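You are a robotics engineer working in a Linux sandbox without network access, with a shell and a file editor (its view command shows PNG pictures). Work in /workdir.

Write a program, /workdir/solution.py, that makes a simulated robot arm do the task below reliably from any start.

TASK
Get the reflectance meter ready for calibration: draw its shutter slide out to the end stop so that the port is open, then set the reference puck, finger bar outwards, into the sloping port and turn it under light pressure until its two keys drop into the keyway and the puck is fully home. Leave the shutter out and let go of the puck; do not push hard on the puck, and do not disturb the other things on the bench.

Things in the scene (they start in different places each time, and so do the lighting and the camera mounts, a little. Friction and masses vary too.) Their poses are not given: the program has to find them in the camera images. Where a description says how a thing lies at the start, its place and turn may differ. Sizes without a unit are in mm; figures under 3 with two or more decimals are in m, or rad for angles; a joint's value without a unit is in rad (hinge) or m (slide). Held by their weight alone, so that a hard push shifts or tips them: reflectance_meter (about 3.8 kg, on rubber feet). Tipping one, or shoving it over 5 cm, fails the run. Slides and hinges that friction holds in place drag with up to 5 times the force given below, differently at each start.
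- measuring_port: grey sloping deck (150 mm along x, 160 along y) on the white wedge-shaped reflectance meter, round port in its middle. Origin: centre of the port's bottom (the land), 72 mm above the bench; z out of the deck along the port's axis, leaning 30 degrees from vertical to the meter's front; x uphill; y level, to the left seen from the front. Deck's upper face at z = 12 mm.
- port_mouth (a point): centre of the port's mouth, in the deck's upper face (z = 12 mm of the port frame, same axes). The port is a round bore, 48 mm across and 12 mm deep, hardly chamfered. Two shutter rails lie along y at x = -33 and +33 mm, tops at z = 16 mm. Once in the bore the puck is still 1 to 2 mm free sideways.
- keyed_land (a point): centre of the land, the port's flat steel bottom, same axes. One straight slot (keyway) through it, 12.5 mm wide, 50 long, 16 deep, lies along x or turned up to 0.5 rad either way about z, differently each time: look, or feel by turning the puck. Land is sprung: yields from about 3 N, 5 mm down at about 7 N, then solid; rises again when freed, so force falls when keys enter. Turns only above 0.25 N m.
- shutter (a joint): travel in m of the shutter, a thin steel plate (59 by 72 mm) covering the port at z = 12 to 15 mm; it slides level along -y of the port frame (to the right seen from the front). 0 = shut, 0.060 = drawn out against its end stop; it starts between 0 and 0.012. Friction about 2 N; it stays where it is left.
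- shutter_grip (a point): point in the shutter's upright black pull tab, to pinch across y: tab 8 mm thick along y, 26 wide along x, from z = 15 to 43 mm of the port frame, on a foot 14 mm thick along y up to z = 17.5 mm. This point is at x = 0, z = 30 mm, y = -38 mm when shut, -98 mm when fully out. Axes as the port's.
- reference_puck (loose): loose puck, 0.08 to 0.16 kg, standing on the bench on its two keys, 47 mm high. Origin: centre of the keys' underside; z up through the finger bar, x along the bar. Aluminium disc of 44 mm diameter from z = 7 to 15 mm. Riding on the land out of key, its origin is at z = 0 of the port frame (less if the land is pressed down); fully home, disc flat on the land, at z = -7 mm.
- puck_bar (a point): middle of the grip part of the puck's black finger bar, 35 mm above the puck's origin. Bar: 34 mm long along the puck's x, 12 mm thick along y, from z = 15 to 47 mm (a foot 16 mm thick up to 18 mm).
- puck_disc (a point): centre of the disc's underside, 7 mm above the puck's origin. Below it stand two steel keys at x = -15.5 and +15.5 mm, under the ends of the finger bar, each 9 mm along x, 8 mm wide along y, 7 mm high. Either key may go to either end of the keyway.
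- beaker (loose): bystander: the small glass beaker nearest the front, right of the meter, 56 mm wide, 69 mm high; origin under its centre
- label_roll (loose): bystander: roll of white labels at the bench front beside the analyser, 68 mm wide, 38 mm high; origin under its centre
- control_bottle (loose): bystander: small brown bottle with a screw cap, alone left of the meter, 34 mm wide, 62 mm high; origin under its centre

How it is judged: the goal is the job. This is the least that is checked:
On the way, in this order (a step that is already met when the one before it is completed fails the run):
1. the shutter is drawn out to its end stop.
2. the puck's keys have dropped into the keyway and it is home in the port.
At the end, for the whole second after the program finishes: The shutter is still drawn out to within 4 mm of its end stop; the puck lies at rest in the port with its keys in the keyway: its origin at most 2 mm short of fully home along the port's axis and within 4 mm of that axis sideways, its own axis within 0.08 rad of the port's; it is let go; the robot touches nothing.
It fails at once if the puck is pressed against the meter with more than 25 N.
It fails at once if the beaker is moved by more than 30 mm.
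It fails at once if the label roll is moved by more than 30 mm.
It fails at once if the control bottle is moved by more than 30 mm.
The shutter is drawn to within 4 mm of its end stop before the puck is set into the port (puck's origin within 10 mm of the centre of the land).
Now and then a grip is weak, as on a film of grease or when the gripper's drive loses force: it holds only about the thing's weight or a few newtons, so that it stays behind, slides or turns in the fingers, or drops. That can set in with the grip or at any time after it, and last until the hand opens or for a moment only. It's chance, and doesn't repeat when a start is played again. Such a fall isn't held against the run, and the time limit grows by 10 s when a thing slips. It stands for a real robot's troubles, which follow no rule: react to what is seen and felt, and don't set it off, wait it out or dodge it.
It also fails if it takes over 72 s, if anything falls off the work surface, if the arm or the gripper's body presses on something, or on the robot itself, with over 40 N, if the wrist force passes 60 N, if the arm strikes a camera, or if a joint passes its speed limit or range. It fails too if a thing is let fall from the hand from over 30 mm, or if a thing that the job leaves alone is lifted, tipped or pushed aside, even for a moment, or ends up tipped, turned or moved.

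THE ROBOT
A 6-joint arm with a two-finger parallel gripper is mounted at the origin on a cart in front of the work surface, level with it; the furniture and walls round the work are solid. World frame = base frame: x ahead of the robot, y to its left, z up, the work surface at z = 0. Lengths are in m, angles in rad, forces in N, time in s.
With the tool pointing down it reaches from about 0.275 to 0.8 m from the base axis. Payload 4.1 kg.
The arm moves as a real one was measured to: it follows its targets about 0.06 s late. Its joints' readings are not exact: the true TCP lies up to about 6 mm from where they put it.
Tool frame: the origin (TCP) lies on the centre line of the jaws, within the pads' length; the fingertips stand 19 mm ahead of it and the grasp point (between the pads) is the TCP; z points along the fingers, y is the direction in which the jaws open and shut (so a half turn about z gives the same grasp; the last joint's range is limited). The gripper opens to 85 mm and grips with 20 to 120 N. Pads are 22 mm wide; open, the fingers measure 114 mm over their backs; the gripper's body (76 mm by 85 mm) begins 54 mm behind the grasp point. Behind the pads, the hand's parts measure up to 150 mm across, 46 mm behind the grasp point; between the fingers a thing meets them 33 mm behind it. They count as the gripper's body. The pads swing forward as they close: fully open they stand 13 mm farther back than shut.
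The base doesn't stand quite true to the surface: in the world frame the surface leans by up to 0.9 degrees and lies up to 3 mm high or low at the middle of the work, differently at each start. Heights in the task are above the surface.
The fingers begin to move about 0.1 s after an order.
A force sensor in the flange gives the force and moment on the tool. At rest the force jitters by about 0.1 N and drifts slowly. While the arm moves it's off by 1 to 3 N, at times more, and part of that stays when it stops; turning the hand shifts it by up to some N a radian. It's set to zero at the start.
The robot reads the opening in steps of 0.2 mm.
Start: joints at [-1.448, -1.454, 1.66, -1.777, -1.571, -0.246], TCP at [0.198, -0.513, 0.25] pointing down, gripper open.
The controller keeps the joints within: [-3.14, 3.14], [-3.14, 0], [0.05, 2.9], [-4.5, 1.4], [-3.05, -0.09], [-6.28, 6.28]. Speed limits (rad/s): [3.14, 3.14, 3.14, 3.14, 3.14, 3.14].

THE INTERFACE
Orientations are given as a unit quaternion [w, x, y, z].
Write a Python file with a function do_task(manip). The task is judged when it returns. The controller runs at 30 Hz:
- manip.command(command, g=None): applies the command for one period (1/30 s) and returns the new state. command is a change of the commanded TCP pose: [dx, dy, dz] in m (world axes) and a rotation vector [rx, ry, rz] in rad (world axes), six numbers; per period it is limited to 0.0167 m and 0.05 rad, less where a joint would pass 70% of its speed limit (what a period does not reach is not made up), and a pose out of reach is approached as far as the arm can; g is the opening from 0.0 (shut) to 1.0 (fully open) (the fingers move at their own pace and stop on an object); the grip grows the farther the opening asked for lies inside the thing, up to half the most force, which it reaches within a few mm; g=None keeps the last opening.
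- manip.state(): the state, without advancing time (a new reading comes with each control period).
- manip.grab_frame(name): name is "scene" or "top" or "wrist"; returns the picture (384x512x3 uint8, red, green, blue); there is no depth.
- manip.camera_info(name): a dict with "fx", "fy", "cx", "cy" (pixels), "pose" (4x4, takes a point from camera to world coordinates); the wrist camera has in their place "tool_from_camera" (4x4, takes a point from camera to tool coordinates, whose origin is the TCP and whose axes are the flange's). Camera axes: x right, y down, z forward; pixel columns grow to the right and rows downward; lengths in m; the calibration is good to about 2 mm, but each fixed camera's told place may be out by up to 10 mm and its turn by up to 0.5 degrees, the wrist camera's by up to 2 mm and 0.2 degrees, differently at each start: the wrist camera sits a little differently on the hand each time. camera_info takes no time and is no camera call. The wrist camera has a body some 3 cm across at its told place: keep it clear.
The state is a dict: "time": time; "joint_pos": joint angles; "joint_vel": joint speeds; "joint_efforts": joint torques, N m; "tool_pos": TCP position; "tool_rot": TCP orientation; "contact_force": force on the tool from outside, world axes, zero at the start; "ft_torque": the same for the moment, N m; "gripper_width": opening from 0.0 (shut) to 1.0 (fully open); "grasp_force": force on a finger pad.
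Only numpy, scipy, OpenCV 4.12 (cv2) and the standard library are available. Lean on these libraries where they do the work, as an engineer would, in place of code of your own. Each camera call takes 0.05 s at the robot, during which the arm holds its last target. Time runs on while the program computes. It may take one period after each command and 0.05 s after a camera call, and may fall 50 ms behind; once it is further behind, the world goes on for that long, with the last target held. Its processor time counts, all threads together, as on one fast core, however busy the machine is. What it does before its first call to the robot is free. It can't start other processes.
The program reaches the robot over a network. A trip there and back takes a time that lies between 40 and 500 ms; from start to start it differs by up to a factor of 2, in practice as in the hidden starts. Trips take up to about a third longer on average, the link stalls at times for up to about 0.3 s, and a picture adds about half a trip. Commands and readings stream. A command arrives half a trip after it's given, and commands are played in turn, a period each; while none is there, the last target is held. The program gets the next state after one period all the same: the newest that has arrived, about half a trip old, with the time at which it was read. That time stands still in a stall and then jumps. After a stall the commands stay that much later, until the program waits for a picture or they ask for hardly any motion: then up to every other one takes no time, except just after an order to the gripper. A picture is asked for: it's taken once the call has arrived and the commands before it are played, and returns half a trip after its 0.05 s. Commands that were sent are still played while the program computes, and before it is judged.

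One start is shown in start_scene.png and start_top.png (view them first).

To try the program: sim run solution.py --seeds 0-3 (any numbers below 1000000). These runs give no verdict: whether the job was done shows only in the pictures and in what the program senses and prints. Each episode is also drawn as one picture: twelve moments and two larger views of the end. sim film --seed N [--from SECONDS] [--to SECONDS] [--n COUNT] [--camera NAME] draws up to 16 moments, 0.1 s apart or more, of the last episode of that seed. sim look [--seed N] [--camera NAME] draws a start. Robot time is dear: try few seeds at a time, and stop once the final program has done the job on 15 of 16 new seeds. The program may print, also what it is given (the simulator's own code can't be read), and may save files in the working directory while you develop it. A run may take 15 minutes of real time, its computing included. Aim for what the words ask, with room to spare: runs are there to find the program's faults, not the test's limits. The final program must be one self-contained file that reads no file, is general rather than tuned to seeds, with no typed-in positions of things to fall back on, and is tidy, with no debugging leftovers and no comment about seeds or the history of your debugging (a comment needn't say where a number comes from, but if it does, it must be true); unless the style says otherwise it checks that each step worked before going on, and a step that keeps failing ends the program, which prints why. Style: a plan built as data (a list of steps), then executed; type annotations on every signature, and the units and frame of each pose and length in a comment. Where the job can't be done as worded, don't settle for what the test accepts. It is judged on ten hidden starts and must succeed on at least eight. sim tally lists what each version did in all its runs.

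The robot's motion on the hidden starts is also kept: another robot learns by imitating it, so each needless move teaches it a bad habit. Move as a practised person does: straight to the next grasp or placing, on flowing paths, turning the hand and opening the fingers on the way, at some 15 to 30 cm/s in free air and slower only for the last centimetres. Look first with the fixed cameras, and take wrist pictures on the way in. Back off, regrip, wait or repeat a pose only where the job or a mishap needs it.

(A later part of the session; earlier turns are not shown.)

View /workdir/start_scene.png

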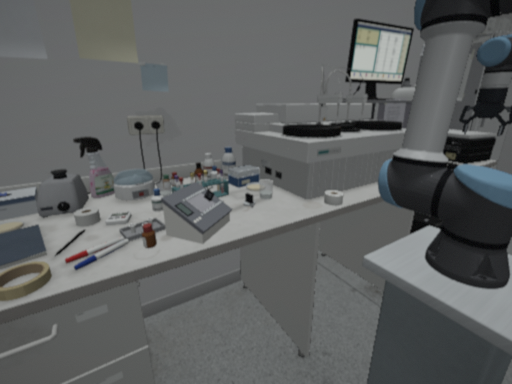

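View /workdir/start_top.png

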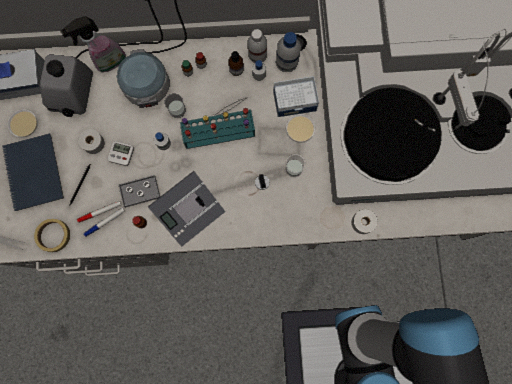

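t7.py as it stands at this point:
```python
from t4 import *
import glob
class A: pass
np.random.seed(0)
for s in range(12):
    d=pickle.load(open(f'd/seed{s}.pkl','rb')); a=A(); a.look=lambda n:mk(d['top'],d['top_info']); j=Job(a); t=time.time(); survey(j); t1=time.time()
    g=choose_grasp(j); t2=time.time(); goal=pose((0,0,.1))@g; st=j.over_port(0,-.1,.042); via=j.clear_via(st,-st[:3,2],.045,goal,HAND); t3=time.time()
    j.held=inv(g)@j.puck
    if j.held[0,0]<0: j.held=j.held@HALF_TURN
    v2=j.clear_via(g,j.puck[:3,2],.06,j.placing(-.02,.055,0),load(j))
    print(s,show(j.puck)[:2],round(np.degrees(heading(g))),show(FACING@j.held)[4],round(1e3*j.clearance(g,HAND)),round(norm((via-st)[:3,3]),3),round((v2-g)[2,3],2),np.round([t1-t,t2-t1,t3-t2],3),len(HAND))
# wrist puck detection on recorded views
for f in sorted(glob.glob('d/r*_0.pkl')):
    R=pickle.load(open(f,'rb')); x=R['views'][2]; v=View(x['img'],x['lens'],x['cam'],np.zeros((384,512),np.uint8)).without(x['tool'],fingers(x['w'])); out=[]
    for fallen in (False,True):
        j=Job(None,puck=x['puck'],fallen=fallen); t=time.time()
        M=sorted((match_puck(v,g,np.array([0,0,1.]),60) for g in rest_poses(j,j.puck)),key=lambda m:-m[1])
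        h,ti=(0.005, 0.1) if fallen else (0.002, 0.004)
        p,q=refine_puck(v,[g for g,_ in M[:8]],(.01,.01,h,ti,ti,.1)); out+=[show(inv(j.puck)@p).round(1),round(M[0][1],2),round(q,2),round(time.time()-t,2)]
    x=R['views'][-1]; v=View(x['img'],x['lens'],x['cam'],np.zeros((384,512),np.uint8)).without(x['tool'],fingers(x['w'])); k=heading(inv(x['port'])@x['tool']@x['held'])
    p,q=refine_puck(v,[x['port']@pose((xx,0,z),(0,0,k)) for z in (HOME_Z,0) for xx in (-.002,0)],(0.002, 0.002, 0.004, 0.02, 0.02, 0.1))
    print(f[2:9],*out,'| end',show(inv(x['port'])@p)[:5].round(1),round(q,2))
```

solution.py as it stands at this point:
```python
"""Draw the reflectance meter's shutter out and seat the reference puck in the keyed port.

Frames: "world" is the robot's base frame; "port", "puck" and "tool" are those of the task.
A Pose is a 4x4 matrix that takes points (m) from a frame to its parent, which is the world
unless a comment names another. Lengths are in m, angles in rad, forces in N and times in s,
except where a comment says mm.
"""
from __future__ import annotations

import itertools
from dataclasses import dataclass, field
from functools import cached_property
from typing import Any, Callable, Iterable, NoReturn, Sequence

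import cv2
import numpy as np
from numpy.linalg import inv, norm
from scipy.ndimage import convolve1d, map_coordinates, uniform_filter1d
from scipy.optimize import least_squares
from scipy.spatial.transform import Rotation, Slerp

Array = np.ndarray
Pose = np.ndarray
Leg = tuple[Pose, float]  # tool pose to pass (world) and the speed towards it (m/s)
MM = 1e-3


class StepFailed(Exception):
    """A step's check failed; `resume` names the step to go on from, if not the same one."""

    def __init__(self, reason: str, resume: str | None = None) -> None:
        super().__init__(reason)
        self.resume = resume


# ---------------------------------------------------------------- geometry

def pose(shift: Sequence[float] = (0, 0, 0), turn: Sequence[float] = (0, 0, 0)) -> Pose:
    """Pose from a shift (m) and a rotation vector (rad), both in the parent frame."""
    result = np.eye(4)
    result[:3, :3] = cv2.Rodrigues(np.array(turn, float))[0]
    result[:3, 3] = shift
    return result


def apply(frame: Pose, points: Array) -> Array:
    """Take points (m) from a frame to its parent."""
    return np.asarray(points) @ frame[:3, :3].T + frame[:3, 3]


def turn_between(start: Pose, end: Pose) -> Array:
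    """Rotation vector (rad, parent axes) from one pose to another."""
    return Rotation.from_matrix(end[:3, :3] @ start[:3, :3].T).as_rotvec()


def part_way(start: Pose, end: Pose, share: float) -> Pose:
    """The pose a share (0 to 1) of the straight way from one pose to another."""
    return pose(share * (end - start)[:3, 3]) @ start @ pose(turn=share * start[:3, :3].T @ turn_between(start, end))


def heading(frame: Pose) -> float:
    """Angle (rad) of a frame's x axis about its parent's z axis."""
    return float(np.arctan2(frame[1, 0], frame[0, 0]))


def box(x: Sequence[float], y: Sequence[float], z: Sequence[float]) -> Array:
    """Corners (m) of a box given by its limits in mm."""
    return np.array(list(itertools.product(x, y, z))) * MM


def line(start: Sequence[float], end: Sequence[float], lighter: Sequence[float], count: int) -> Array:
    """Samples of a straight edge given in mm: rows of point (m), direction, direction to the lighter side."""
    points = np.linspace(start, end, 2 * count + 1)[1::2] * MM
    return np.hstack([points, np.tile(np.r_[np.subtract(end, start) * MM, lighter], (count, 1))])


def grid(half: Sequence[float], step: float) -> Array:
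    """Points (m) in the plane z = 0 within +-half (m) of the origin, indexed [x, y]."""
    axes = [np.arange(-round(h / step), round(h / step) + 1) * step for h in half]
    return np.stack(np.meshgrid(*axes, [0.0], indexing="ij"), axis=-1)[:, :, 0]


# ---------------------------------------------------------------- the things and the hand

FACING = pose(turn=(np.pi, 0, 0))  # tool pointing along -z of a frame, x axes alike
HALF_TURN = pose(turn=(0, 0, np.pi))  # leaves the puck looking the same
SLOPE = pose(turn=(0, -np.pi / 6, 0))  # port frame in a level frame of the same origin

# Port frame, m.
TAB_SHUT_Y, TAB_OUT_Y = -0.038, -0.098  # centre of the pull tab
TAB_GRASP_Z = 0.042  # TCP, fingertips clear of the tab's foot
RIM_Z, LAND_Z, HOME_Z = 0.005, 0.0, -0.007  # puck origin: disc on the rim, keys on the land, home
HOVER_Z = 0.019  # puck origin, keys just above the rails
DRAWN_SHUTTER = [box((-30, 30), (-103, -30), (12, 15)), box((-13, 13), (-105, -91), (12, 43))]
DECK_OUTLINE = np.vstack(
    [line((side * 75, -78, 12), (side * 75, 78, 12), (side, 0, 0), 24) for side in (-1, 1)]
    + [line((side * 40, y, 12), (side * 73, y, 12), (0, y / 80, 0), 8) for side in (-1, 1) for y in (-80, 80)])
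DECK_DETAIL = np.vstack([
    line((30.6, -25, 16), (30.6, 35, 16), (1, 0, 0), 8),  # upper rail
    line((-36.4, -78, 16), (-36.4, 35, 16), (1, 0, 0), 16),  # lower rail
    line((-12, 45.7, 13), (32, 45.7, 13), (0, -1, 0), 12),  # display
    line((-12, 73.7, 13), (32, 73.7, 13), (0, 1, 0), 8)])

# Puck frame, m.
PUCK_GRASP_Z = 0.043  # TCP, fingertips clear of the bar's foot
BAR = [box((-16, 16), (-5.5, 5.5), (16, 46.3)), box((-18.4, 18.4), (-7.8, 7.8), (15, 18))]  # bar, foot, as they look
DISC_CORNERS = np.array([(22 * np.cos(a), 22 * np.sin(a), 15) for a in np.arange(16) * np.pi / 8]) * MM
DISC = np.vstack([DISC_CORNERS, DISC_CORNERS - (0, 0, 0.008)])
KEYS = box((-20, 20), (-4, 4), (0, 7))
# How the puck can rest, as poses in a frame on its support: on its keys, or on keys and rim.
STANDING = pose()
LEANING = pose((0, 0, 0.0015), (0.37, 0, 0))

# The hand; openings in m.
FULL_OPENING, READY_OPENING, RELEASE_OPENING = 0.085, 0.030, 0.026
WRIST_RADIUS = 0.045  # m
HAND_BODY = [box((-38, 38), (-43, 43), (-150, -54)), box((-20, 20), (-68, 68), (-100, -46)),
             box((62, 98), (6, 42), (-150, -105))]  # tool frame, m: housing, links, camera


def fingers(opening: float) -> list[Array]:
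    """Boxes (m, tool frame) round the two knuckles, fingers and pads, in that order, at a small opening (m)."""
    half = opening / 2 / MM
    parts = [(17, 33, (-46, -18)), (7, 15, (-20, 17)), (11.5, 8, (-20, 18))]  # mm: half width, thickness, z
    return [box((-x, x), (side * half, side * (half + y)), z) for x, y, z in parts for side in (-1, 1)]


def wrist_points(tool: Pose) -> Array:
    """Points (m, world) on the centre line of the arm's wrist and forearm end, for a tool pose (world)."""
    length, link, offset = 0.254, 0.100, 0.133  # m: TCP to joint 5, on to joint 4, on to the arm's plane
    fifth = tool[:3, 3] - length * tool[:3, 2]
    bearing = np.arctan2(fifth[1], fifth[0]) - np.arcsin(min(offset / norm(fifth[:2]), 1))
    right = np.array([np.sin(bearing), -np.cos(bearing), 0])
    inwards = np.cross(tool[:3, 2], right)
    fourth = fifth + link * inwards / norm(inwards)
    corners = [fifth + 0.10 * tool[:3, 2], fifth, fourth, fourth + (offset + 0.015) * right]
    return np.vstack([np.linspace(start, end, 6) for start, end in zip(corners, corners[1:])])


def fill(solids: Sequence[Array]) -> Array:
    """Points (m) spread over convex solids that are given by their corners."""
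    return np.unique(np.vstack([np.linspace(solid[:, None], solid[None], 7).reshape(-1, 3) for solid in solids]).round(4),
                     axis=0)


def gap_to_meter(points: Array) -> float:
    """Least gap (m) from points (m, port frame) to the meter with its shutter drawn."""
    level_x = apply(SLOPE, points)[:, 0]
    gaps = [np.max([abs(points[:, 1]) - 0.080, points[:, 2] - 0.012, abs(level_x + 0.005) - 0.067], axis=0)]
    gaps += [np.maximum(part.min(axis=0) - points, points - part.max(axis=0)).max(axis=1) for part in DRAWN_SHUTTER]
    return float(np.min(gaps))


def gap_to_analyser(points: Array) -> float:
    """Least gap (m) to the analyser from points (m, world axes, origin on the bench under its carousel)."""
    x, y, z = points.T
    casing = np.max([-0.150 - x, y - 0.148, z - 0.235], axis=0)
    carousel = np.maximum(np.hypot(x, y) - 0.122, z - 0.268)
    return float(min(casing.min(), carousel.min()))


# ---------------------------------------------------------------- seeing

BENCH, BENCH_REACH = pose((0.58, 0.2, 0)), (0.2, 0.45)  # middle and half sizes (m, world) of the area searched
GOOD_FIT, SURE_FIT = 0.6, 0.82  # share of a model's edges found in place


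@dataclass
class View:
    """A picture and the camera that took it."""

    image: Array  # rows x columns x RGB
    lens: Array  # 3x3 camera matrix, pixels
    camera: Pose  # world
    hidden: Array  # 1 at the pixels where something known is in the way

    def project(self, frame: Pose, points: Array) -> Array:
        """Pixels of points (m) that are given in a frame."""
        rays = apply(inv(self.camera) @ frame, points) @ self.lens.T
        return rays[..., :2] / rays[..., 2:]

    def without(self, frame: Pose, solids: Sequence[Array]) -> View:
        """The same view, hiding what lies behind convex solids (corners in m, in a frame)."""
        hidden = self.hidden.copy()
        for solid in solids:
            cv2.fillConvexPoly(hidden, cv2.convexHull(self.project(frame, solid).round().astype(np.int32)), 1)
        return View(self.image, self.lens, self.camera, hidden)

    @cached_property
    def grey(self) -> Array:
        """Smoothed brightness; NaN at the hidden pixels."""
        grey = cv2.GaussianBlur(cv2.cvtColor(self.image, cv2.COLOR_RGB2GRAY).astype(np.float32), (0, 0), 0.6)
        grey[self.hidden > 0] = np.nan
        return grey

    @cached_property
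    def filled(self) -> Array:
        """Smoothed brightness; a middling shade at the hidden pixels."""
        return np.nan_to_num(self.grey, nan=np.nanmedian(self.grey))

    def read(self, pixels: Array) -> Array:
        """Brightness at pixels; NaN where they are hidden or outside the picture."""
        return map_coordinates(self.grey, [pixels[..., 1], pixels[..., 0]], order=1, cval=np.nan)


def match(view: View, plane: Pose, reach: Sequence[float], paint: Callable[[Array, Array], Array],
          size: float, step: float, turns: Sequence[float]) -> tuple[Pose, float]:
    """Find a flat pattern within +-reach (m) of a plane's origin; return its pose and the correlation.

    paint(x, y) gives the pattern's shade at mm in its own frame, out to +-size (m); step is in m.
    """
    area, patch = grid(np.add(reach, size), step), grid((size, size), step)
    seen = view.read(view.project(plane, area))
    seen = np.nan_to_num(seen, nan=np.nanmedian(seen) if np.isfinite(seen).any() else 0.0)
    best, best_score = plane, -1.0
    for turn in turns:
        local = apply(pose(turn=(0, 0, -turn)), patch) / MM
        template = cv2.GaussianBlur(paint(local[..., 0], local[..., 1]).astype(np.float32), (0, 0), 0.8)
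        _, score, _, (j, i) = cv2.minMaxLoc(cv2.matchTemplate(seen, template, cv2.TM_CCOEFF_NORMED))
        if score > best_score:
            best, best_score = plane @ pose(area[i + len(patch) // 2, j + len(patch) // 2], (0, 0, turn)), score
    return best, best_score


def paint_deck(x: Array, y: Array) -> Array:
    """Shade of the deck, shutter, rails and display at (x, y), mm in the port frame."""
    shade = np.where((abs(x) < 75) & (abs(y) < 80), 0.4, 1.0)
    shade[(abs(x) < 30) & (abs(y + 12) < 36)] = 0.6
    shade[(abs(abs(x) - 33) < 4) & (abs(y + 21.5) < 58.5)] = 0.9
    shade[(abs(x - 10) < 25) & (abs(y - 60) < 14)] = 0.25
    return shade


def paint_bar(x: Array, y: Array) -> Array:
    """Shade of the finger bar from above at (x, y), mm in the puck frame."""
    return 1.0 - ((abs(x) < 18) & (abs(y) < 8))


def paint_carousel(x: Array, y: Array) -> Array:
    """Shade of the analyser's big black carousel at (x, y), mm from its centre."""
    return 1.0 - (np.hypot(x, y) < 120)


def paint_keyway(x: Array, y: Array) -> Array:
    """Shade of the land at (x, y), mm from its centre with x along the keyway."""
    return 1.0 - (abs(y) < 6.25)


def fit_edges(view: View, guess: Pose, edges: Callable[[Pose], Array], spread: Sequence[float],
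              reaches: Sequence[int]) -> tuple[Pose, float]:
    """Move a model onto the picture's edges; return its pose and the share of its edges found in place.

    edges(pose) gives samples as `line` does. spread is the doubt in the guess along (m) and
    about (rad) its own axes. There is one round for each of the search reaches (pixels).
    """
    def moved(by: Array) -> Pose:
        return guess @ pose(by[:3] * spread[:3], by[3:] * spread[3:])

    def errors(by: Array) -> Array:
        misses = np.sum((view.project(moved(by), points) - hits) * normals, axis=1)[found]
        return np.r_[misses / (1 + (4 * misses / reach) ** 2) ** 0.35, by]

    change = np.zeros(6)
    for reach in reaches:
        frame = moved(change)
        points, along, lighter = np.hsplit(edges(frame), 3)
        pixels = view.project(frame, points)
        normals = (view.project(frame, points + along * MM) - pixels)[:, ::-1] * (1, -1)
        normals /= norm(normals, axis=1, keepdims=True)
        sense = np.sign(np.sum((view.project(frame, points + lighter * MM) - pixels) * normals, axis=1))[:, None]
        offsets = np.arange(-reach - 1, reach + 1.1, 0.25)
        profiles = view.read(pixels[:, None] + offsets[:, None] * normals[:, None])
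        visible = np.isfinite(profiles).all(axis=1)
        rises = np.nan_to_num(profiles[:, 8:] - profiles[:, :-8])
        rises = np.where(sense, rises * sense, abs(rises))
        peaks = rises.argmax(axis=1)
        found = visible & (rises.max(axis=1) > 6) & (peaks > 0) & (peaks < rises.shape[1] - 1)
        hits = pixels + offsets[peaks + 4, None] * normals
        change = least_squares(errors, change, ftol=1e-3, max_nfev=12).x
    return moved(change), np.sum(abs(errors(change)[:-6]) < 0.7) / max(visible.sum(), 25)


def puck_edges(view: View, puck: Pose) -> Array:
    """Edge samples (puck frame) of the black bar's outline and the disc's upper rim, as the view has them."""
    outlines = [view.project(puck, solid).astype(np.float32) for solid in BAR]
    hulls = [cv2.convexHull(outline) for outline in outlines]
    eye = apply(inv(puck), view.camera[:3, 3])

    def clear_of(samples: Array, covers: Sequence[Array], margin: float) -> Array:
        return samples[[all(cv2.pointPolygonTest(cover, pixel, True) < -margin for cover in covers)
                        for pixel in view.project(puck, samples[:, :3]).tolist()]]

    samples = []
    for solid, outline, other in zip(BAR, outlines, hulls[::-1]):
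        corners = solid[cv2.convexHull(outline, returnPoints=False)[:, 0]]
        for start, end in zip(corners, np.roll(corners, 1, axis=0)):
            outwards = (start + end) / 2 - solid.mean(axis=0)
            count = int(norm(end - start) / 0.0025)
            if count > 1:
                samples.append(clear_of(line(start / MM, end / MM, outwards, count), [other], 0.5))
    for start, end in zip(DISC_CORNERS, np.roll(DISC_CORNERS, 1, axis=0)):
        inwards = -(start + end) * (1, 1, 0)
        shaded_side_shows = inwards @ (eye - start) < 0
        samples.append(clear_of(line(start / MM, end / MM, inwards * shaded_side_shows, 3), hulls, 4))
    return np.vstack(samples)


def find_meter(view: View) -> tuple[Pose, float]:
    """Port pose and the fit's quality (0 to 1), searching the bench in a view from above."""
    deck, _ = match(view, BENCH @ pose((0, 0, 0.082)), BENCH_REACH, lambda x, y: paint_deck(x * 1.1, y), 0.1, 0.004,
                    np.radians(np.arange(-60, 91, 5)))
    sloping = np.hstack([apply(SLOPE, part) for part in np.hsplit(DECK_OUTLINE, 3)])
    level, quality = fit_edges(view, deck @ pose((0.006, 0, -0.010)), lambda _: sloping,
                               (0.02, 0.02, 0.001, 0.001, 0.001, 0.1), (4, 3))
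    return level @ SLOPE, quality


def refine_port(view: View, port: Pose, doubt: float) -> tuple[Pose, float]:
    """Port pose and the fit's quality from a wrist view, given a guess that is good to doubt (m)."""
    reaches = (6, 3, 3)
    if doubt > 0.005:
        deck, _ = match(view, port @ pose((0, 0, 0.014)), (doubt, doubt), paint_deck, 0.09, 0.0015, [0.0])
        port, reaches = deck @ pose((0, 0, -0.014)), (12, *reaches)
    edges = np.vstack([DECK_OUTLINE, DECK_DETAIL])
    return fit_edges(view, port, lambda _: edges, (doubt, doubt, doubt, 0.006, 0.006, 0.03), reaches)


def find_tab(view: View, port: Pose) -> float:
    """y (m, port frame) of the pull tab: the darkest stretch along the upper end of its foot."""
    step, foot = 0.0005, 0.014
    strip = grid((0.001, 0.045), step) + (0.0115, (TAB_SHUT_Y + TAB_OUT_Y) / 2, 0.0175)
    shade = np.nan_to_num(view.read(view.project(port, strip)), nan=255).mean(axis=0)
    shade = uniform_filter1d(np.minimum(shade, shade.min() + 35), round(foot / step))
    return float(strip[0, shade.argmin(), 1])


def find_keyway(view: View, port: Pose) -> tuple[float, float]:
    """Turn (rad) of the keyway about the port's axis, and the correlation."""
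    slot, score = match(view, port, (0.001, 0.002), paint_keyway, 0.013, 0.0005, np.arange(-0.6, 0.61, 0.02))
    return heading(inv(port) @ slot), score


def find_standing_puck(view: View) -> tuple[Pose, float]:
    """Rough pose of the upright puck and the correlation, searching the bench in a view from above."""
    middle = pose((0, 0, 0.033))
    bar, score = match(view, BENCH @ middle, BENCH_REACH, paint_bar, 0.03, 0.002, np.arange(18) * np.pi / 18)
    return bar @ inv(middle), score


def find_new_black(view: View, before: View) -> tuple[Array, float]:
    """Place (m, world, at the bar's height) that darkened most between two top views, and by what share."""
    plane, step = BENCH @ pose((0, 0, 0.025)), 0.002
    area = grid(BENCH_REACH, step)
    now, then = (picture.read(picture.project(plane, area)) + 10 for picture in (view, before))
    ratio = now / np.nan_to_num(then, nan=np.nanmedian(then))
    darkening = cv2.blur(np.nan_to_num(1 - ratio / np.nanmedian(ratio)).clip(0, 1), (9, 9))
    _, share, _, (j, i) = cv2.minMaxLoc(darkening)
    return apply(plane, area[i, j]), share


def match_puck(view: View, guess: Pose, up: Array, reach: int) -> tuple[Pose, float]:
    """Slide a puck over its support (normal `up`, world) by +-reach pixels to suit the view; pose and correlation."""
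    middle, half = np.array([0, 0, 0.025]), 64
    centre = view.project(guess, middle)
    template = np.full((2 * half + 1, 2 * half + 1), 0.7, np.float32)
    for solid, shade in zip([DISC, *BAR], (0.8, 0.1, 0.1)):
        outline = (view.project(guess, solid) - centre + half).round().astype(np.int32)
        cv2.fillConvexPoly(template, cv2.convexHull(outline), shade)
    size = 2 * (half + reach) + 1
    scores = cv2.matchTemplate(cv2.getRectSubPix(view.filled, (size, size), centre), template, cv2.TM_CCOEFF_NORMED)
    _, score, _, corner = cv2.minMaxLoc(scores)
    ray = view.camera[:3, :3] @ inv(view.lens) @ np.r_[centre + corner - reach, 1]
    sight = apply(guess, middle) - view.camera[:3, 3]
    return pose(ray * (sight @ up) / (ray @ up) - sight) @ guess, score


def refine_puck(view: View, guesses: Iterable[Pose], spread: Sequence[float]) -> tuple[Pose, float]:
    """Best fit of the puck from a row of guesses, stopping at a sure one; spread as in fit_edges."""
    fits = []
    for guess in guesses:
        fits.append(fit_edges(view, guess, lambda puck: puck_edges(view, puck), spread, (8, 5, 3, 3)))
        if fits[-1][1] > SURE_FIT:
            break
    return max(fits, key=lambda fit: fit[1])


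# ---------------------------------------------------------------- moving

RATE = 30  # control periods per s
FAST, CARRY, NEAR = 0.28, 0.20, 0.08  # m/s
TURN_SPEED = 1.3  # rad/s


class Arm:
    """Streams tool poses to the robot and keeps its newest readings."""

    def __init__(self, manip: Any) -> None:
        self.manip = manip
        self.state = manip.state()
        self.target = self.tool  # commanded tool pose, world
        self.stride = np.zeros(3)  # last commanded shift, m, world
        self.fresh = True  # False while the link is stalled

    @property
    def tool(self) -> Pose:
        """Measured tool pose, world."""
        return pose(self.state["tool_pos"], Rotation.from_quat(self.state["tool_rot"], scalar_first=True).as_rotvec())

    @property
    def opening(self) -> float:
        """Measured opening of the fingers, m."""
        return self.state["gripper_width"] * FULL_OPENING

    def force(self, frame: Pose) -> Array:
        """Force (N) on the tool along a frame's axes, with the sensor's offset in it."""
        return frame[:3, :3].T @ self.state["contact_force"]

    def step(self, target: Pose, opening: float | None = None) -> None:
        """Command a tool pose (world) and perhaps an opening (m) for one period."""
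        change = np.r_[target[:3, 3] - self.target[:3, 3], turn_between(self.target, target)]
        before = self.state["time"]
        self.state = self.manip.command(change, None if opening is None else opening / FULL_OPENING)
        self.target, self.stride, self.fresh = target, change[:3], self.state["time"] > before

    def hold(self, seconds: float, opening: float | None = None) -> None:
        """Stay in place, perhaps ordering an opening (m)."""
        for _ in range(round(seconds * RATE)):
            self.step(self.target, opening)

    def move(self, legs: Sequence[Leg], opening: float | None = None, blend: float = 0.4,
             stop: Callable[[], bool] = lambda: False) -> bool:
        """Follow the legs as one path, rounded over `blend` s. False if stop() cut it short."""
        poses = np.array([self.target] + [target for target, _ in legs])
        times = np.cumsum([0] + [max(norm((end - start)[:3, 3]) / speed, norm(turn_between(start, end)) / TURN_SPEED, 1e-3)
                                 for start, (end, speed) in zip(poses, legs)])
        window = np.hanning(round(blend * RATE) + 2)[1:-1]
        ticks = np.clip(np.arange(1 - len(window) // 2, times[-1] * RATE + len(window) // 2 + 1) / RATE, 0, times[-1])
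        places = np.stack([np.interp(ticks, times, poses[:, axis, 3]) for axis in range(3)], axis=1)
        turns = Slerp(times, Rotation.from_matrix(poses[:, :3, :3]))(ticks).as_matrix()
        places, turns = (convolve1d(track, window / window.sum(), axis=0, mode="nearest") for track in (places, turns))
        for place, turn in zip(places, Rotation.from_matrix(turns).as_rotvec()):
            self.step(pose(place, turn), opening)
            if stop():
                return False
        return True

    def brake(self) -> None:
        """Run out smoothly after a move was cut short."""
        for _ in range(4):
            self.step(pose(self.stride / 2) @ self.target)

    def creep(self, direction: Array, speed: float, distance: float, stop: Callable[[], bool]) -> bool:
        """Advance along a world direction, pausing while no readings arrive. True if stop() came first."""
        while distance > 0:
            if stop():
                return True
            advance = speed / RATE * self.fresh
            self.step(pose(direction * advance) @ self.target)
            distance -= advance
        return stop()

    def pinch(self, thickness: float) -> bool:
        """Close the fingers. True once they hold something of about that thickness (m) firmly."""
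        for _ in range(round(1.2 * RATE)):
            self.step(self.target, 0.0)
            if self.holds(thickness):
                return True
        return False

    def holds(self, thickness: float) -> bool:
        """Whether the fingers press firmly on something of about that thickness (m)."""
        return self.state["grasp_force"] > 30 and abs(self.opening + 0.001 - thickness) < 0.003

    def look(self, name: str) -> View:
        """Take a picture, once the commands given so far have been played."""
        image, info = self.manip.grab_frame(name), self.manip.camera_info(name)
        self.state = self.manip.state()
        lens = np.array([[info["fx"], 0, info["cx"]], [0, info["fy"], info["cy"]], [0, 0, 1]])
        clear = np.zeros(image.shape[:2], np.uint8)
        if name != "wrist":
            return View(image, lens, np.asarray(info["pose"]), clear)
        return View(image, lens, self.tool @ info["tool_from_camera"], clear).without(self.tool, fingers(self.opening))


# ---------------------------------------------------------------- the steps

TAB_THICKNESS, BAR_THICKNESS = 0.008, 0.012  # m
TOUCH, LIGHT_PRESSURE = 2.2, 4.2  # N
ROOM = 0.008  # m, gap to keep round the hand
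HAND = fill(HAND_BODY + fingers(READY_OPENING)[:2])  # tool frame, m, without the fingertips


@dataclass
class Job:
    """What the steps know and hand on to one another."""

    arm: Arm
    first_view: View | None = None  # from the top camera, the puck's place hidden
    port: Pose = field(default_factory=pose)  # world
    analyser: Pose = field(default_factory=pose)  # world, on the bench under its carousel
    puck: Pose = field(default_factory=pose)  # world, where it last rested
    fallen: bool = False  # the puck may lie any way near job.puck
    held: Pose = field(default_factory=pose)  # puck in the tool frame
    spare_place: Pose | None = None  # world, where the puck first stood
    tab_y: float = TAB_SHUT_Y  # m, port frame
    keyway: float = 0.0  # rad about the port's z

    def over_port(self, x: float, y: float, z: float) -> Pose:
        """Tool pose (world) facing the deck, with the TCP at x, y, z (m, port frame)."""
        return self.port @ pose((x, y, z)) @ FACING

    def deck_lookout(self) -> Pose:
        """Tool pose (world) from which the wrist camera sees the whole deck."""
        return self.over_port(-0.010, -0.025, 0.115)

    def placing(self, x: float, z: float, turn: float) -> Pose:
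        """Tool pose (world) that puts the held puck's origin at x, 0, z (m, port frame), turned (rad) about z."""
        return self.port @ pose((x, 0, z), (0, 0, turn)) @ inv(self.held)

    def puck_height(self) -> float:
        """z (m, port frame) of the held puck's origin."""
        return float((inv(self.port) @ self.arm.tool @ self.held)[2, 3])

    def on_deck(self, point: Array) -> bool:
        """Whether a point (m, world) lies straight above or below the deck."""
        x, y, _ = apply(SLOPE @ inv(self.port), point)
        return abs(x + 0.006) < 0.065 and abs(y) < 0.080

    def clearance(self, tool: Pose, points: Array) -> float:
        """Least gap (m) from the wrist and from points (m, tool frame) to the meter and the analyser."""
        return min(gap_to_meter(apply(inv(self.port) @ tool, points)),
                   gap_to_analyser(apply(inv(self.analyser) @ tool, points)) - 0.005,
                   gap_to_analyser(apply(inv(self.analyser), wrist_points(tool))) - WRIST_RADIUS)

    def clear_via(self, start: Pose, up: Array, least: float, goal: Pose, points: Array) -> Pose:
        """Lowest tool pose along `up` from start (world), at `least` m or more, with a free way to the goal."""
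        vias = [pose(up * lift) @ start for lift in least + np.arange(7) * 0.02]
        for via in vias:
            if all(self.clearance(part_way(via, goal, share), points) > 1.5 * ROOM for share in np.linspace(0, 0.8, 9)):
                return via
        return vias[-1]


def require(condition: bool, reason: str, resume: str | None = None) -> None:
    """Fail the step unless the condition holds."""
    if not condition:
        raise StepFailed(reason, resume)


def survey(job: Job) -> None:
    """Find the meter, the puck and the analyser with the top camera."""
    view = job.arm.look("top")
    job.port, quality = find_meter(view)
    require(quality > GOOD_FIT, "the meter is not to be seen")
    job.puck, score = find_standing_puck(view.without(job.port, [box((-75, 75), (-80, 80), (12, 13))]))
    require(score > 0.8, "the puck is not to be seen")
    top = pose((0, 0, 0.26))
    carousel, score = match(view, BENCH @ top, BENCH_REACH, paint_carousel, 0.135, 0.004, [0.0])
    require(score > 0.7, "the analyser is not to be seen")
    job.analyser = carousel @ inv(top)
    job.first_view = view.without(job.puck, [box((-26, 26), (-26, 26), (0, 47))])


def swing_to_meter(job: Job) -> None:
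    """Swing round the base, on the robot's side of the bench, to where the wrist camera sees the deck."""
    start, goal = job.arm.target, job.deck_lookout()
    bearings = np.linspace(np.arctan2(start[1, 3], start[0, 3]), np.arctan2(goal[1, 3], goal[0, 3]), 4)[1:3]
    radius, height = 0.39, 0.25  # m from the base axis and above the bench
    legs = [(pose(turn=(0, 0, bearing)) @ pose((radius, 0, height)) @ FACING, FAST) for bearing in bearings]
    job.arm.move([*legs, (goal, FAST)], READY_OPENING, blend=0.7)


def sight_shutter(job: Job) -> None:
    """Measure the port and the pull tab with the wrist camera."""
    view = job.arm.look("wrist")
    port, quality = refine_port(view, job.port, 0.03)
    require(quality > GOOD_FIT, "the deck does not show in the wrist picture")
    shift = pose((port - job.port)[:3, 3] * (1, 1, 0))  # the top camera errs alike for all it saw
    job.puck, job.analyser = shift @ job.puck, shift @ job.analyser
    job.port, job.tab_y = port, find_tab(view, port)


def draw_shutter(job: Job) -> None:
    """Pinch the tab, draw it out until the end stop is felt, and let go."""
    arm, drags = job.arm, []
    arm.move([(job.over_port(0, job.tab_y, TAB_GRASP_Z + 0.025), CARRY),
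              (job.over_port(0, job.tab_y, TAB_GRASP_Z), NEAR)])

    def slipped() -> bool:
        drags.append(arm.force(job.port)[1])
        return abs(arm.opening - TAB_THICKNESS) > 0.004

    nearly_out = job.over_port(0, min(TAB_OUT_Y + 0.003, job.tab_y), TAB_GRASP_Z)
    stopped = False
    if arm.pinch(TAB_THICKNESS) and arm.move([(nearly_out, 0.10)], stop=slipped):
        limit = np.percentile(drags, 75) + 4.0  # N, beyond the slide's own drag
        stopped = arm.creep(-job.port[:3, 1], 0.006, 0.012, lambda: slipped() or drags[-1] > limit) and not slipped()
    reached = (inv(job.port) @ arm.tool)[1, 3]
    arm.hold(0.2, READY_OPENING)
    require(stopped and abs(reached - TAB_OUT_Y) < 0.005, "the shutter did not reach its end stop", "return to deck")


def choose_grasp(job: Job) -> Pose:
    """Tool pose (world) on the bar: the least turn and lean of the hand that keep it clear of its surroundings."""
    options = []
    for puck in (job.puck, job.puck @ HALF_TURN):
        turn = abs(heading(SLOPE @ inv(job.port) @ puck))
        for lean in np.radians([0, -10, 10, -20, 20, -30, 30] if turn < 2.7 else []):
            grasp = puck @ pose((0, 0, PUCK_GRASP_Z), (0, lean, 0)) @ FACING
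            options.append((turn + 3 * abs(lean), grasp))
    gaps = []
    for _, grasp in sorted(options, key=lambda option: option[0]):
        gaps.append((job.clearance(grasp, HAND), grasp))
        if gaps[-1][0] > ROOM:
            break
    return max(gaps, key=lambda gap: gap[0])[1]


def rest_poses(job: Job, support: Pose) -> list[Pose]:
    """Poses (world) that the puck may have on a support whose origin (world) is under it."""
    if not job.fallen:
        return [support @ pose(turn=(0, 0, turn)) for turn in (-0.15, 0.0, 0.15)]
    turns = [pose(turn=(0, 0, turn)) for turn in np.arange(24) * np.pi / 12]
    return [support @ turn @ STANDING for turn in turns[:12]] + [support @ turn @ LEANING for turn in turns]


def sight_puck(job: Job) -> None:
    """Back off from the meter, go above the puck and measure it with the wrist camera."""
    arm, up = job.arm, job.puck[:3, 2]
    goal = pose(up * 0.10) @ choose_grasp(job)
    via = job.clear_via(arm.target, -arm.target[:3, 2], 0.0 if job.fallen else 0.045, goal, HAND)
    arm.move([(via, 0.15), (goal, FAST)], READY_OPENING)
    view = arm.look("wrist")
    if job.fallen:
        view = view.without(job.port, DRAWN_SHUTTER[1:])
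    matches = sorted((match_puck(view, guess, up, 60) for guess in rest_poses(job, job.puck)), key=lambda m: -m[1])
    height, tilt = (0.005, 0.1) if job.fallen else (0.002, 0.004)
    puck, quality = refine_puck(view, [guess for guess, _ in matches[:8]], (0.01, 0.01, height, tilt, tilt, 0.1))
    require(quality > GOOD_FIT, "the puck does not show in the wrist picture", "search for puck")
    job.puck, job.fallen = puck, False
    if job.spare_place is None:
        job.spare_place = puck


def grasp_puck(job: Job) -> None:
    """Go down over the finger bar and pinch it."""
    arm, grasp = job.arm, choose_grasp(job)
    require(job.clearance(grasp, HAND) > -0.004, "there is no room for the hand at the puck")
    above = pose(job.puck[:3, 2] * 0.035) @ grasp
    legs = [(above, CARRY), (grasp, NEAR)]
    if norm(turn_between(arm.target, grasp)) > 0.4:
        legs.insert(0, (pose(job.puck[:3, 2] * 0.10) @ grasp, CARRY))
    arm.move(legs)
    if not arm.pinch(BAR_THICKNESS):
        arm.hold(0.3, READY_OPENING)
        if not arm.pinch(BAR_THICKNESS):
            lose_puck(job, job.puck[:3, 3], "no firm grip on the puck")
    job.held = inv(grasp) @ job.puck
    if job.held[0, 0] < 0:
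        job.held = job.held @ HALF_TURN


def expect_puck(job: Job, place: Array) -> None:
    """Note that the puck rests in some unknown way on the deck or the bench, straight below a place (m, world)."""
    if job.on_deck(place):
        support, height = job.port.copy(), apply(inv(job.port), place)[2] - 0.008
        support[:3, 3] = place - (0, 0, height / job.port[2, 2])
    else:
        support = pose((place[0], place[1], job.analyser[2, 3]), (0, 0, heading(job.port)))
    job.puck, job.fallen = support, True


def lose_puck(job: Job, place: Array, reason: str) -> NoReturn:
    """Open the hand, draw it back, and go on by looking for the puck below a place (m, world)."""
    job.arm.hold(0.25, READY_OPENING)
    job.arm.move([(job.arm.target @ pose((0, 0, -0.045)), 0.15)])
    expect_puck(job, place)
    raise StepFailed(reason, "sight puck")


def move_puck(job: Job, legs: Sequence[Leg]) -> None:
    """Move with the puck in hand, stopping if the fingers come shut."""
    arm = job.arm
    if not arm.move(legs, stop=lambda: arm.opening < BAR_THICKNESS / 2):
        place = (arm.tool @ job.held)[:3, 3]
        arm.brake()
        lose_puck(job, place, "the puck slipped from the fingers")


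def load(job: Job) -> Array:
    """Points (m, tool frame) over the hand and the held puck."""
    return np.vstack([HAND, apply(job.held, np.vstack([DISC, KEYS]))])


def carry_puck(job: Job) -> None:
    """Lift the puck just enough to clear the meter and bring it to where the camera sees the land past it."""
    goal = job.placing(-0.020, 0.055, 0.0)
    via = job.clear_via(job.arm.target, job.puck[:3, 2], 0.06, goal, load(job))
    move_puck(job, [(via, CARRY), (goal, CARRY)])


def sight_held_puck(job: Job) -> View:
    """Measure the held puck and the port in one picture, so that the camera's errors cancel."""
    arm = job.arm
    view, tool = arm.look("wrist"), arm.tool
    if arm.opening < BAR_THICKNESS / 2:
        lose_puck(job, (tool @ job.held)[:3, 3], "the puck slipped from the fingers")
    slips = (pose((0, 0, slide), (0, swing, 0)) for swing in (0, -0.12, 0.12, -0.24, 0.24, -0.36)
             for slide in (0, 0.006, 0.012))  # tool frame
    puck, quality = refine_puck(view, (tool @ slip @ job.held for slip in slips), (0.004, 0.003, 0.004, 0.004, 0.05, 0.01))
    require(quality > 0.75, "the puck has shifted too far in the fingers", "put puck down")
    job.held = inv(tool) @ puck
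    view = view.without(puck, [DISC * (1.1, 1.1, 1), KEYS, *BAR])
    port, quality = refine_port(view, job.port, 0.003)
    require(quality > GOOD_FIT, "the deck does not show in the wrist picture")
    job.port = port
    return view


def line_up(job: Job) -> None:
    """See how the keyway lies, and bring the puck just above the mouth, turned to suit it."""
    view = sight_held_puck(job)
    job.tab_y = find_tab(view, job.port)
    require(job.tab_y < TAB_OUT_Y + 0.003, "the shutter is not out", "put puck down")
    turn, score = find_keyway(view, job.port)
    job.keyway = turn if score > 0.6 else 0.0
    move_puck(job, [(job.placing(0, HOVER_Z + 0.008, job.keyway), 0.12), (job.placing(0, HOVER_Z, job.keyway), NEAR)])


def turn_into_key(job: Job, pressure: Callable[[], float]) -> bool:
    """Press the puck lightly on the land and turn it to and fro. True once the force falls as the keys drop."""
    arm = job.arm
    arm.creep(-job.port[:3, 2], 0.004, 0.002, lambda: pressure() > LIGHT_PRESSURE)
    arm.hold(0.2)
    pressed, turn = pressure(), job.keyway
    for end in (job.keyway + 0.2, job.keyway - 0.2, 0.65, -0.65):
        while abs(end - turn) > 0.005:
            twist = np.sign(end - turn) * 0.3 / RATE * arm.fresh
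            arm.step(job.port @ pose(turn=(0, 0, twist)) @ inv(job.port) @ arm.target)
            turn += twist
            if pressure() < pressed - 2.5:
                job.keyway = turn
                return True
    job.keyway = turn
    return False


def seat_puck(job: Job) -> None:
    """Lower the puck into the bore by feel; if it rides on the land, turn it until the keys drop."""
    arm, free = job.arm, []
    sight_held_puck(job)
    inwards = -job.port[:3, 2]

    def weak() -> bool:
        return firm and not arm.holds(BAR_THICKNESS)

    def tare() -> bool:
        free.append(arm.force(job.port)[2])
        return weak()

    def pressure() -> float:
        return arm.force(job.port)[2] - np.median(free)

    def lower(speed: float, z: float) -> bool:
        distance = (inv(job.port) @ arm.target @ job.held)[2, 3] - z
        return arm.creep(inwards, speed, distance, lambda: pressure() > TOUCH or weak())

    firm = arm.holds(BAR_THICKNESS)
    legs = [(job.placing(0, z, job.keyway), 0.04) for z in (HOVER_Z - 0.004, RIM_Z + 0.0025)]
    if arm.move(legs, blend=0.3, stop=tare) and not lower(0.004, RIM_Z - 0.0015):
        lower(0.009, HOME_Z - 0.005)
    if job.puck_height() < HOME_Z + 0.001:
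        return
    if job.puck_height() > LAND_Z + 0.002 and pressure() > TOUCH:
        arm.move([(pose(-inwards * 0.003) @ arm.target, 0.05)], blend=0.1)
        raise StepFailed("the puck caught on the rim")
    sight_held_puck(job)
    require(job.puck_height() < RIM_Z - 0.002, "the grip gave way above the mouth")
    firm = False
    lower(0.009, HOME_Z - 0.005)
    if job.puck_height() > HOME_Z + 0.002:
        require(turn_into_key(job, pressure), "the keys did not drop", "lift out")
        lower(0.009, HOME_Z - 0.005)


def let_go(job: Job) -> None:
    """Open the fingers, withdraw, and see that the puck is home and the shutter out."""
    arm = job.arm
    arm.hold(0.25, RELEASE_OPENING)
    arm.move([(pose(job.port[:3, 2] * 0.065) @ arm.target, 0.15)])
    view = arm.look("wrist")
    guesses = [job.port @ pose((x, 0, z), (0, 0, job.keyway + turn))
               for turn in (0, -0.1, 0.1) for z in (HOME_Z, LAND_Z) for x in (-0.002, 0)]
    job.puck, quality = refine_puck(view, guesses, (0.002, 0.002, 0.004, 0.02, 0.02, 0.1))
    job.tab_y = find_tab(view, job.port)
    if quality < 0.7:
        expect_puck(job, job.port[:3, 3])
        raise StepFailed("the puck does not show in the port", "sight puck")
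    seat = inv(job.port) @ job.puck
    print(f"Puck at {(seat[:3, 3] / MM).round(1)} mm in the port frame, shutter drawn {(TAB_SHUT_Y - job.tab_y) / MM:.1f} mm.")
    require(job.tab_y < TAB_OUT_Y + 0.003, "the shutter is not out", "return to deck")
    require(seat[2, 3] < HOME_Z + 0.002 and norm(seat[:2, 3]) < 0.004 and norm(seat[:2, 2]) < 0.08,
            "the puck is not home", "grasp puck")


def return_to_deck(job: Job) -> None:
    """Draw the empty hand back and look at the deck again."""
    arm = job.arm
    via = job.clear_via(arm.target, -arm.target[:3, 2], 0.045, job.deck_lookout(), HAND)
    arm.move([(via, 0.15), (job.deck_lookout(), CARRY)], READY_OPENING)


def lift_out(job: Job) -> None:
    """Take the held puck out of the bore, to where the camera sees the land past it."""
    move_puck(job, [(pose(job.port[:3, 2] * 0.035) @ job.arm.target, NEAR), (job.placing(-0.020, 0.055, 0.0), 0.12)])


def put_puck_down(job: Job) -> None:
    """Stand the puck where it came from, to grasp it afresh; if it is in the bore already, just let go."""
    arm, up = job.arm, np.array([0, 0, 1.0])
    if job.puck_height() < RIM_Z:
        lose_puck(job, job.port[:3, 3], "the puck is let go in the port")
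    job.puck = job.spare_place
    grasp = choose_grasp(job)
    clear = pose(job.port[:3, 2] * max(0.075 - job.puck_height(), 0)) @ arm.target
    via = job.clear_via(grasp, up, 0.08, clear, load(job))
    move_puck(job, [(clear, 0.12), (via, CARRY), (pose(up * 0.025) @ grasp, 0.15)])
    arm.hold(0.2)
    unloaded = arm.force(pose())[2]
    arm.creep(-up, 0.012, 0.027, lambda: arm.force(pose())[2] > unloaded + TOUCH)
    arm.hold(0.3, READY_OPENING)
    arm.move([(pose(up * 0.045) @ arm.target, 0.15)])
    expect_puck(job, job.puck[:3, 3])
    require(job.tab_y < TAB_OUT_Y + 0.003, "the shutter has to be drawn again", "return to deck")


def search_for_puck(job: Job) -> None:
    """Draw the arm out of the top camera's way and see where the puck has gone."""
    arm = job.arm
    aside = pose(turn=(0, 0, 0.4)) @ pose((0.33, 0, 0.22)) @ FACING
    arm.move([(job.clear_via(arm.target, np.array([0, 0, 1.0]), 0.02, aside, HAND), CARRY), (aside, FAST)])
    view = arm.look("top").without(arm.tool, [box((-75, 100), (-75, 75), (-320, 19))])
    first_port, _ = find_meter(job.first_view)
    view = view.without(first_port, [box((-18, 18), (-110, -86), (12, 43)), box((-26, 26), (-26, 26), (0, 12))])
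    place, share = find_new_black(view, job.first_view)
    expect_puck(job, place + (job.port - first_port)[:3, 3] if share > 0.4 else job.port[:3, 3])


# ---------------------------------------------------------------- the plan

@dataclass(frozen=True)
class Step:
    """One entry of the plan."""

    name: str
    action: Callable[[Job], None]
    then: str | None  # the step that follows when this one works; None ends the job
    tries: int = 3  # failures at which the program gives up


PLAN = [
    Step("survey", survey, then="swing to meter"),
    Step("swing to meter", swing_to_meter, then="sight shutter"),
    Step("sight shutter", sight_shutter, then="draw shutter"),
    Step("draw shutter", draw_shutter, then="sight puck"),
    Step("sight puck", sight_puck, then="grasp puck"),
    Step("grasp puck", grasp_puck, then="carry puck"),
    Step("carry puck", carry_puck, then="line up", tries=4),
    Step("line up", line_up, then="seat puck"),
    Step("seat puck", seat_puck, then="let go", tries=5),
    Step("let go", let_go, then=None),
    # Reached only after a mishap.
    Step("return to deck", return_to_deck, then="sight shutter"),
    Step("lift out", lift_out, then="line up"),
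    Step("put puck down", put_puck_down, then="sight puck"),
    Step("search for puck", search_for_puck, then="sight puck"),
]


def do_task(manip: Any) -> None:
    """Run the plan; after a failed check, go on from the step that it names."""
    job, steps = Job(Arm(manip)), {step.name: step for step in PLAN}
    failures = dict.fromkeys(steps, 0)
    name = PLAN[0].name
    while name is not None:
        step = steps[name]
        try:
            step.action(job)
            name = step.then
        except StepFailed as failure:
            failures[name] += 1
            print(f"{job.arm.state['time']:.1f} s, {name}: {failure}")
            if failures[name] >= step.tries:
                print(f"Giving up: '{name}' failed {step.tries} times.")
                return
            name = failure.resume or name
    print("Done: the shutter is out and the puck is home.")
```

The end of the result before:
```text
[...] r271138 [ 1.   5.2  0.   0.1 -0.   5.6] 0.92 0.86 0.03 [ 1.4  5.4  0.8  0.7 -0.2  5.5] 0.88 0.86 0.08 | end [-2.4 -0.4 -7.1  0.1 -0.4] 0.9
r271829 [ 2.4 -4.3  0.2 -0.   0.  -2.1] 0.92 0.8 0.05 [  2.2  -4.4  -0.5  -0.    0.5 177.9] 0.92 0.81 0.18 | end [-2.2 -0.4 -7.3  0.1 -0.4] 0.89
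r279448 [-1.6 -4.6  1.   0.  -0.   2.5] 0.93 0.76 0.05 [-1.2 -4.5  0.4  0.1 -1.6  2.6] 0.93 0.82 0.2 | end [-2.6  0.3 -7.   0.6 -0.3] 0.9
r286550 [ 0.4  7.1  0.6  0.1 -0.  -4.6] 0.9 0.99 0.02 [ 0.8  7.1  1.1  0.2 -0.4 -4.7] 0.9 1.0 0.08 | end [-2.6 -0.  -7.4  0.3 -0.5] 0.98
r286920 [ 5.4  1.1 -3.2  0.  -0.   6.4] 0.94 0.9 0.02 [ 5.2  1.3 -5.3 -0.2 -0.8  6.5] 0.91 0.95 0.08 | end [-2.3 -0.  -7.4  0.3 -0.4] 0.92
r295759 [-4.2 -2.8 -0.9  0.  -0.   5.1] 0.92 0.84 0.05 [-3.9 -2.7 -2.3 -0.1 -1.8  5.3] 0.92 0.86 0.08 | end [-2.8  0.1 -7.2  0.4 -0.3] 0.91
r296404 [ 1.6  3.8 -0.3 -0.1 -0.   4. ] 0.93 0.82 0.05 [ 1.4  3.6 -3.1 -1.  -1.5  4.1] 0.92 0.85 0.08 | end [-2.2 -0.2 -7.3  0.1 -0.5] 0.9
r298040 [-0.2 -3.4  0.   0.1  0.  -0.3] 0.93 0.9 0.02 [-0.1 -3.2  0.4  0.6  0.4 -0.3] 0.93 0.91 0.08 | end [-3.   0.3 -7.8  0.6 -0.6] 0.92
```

```bash
cd /workdir; python - <<'E'
s=open('solution.py').read()
a=s.index("    options = []\n"); b=s.index("def rest_poses")
s=s[:a]+'''    def cost(option: tuple[float, Pose]) -> float:
        lean, grasp = option
        squeeze = max(ROOM - job.clearance(grasp, HAND), 0) / MM
        return norm(turn_between(job.arm.target, grasp)) + 2.5 * abs(lean) + 0.25 * squeeze ** 1.5

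    ways = [puck for puck in (job.puck, job.puck @ HALF_TURN) if abs(heading(SLOPE @ inv(job.port) @ puck)) < 2.7]
    return min(((lean, puck @ pose((0, 0, PUCK_GRASP_Z), (0, lean, 0)) @ FACING)
                for puck in ways for lean in np.radians(np.arange(-30, 31, 10))), key=cost)[1]


'''+s[b:]
s=s.replace('''        for via in vias:
            if all(self.clearance(part_way(via, goal, share), points) > 1.5 * ROOM for share in np.linspace(0, 0.8, 9)):
                return via
''','''        shares = np.linspace(0.1, 0.9, 9)
        wanted = np.minimum(1.5 * ROOM, 0.05 * np.minimum(shares, 1 - shares))  # m, less near the ends
        for via in vias:
            if all(self.clearance(part_way(via, goal, share), points) > gap for share, gap in zip(shares, wanted)):
                return via
''')
open('solution.py','w').write(s)
E
sed -i 's/    g=choose_grasp(j); t2/    a.target=j.over_port(0,-.1,.042); g=choose_grasp(j); t2/' t7.py; python t7.py | head -12
cat solution.py wrap.txt > dev.py; sim run dev.py --seeds 1,5,11,12 | grep -vE 'survey|swing|sight shutter' | cut -c1-190
```

```text
0 [610. 318.] -40 -10.0 11 0.045 0.16 [0.07 0.01 0.  ] 695
1 [454. 124.] 60 -20.0 10 0.045 0.06 [0.06 0.   0.  ] 695
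2 [470. 238.] -10 10.0 8 0.045 0.06 [0.06 0.01 0.  ] 695
3 [492. 210.] 50 -0.0 17 0.045 0.06 [0.06 0.   0.  ] 695
4 [464. 276.] 100 -0.0 14 0.045 0.06 [0.06 0.01 0.  ] 695
5 [524. 250.] -40 -10.0 7 0.045 0.06 [0.06 0.   0.  ] 695
6 [482. 200.] 110 -0.0 11 0.045 0.06 [0.07 0.01 0.  ] 695
7 [440. 298.] -50 -0.0 27 0.045 0.06 [0.06 0.   0.  ] 695
8 [464. 130.] 40 -0.0 8 0.045 0.06 [0.06 0.   0.  ] 695
9 [538. 220.] 70 0.0 17 0.045 0.06 [0.06 0.01 0.  ] 695
10 [552. 170.] -10 -0.0 17 0.045 0.12 [0.06 0.   0.  ] 695
11 [522. 136.] 140 0.0 6 0.045 0.14 [0.06 0.   0.  ] 695
seed 1: ran (19.43 s, 0.12 s of it while the program computed)
  peaks (forces smoothed over 0.04 s; joint_speed as a share of its limit): {'wrist_N': 16.79, 'joint_speed': 0.45}
  printed:
      4.1 draw shutter    q[] dF [ 4.6 16.5  7.3] 
      7.9 sight puck      q[0.93] dF [1.  3.3 4.9] puck [458.2 112.8   1.    0.1   0.1  60. ] in port [-194.6 -109.2   28.3    5.3   29.3   18.1]
      9.5 grasp puck      q[] dF [0.9 4.2 1.7] 
     11.0 carry puck      q[] dF [2.3 2.5 3.7] 
     12.6 line up         q[1.0, 1.0] dF [0.8 1.4 1.2] held [ 14.4   1.5 -40.9  -0.  -18.8  -0. ] key 0.24 puck [-0.3  0.1 19.1  0.   0.  13.7]
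     13.6 seat puck       q[0.98, 0.72] dF [0.9 0.5 3.6] held [ 14.3   1.6 -41.2  -0.  -18.9  -0. ] key 0.24 puck [-0.2  0.1 -8.1  0.   0.  13.7]
    Puck at [-2.5  0.5 -7.3] mm in the port frame, shutter drawn 59.0 mm.
     16.8 let go          q[0.96] dF [1.9 1.  4.1] puck [523.6 317.1  64.3   7.9 -29.7  53.9] in port [-2.5  0.5 -7.3  0.3 -0.3 13.5]
    Done: the shutter is out and the puck is home.
    rec r298040_1
seed 5: ran (20.42 s, 0.13 s of it while the program computed)
  peaks (forces smoothed over 0.04 s; joint_speed as a share of its limit): {'wrist_N': 13.97, 'joint_speed': 0.38}
  printed:
      4.5 draw shutter    q[] dF [ 2.1 12.9  6.1] 
      7.9 sight puck      q[0.81, 0.81, 0.81] dF [ 4.7 12.3 10.1] puck [526.9 252.1  -1.7   0.1   0.1 137.2] in port [-126.1 -127.9  -13.4   28.8   20.2  106.2]
      9.8 grasp puck      q[] dF [1.6 0.8 1.2] 
     11.4 carry puck      q[] dF [7.1 1.9 3.7] 
     13.2 line up         q[0.95, 0.81] dF [1.1 1.3 1.1] held [ -0.1  -0.1 -45.7   0.   -0.4  -0.1] key 0.06 puck [-0.4 -0.1 19.3 -0.   0.1  3.4]
     14.2 seat puck       q[1.0, 0.81] dF [0.5 0.6 2.8] held [  0.    0.  -46.2   0.   -1.1  -0.2] key 0.06 puck [-0.3 -0.  -9.4  0.   0.   3.4]
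    Puck at [-3.1 -0.5 -8. ] mm in the port frame, shutter drawn 60.0 mm.
     17.7 let go          q[0.86] dF [2.2 1.  3.4] puck [559.  413.9  64.7   7.1 -30.2  30.5] in port [-3.1 -0.5 -8.   0.3 -0.4  3.1]
    Done: the shutter is out and the puck is home.
    rec r258760_1
seed 11: stopped at 29.62 s: the arm or the gripper's body pressed on something with over 40 N (gripper body on shutter_c0) (29.62 s, 0.56 s of it while the program computed)
  peaks (forces smoothed over 0.04 s; joint_speed as a share of its limit): {'wrist_N': 50.25, 'joint_speed': 0.7}
  printed:
      4.0 draw shutter    q[] dF [ 5.2 15.1  7.7] 
      7.5 sight puck      q[0.82, 0.8, 0.82] dF [1.9 4.9 2.4] puck [537.  139.3  -2.2  -0.    0.1 141.2] in port [ -60.1 -165.3  -46.8   31.1   17.9  114.7]
     10.0 grasp puck      q[] dF [1.3 1.4 2.6] 
     11.6 carry puck      q[] dF [3.1 3.  4.1] 
     14.3 line up         q[0.43, 0.47, 0.24, 0.04, 0.15, 0.54] dF [0. 0. 0.] held [  0.  -0. -43.  -0.   0.   0.] key 0.00 puck [-20.2   0.1  54.9   0.    0.    0. ]
    14.5 s, line up: the puck has shifted too far in the fingers
     14.5 put puck down   q[] dF [10.   5.5 28.5] 
    21.1 s, put puck down: the shutter has to be drawn again
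     21.1 return to deck  q[] dF [1.2 3.3 2. ] 
     23.6 draw shutter    q[] dF [ 1.5 12.6  4.5] 
     26.1 sight puck      q[0.9] dF [ 4.8 26.2 18.1] puck [534.7 137.9  -3.3  -0.6   1.7 141.6] in port [ -63.4 -165.   -47.    31.3   19.3  115.2]
     27.1 grasp puck      q[] dF [ 8.6  3.3 25.4] 
seed 12: ran (20.18 s, 0.12 s of it while the program computed)
  peaks (forces smoothed over 0.04 s; joint_speed as a share of its limit): {'wrist_N': 16.13, 'joint_speed': 0.46}
  printed:
      4.3 draw shutter    q[] dF [ 4.5 16.6  7.6] 
      7.8 sight puck      q[1.0] dF [2.  2.5 2.1] puck [487.7 240.1  -0.4  -0.1  -0.1 112.2] in port [-152.5  -56.1    1.1   23.    23.5   83.6]
      9.8 grasp puck      q[] dF [ 1.   1.1 11. ] 
     11.3 carry puck      q[] dF [2.2 2.1 3.2] 
     13.3 line up         q[0.94, 0.82] dF [1.6 0.9 1.9] held [  0.5   0.3 -42.3   0.   -0.3  -0.2] key 0.16 puck [-0.4  0.  19.1  0.   0.1  9.2]
     14.3 seat puck       q[1.0, 0.73] dF [1.  0.7 3.3] held [  0.6   0.4 -42.3   0.   -0.6  -0.2] key 0.16 puck [-0.2  0.  -8.6  0.   0.   9.2]
    Puck at [-2.8  0.2 -7.1] mm in the port frame, shutter drawn 59.5 mm.
     17.5 let go          q[0.66, 0.62, 0.89] dF [2.2 0.8 3.7] puck [582.9 350.7  67.4   4.2 -30.6  34.1] in port [-2.8  0.2 -7.1  0.4 -0.3  8.3]
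    Done: the shutter is out and the puck is home.
    rec r248967_1
seed 1 drawn, picture: /workdir/pics/film_46_1.png
seed 5 drawn, picture: /workdir/pics/film_46_5.png
seed 11 drawn, picture: /workdir/pics/film_46_11.png
seed 12 drawn, picture: /workdir/pics/film_46_12.png
4 run
```

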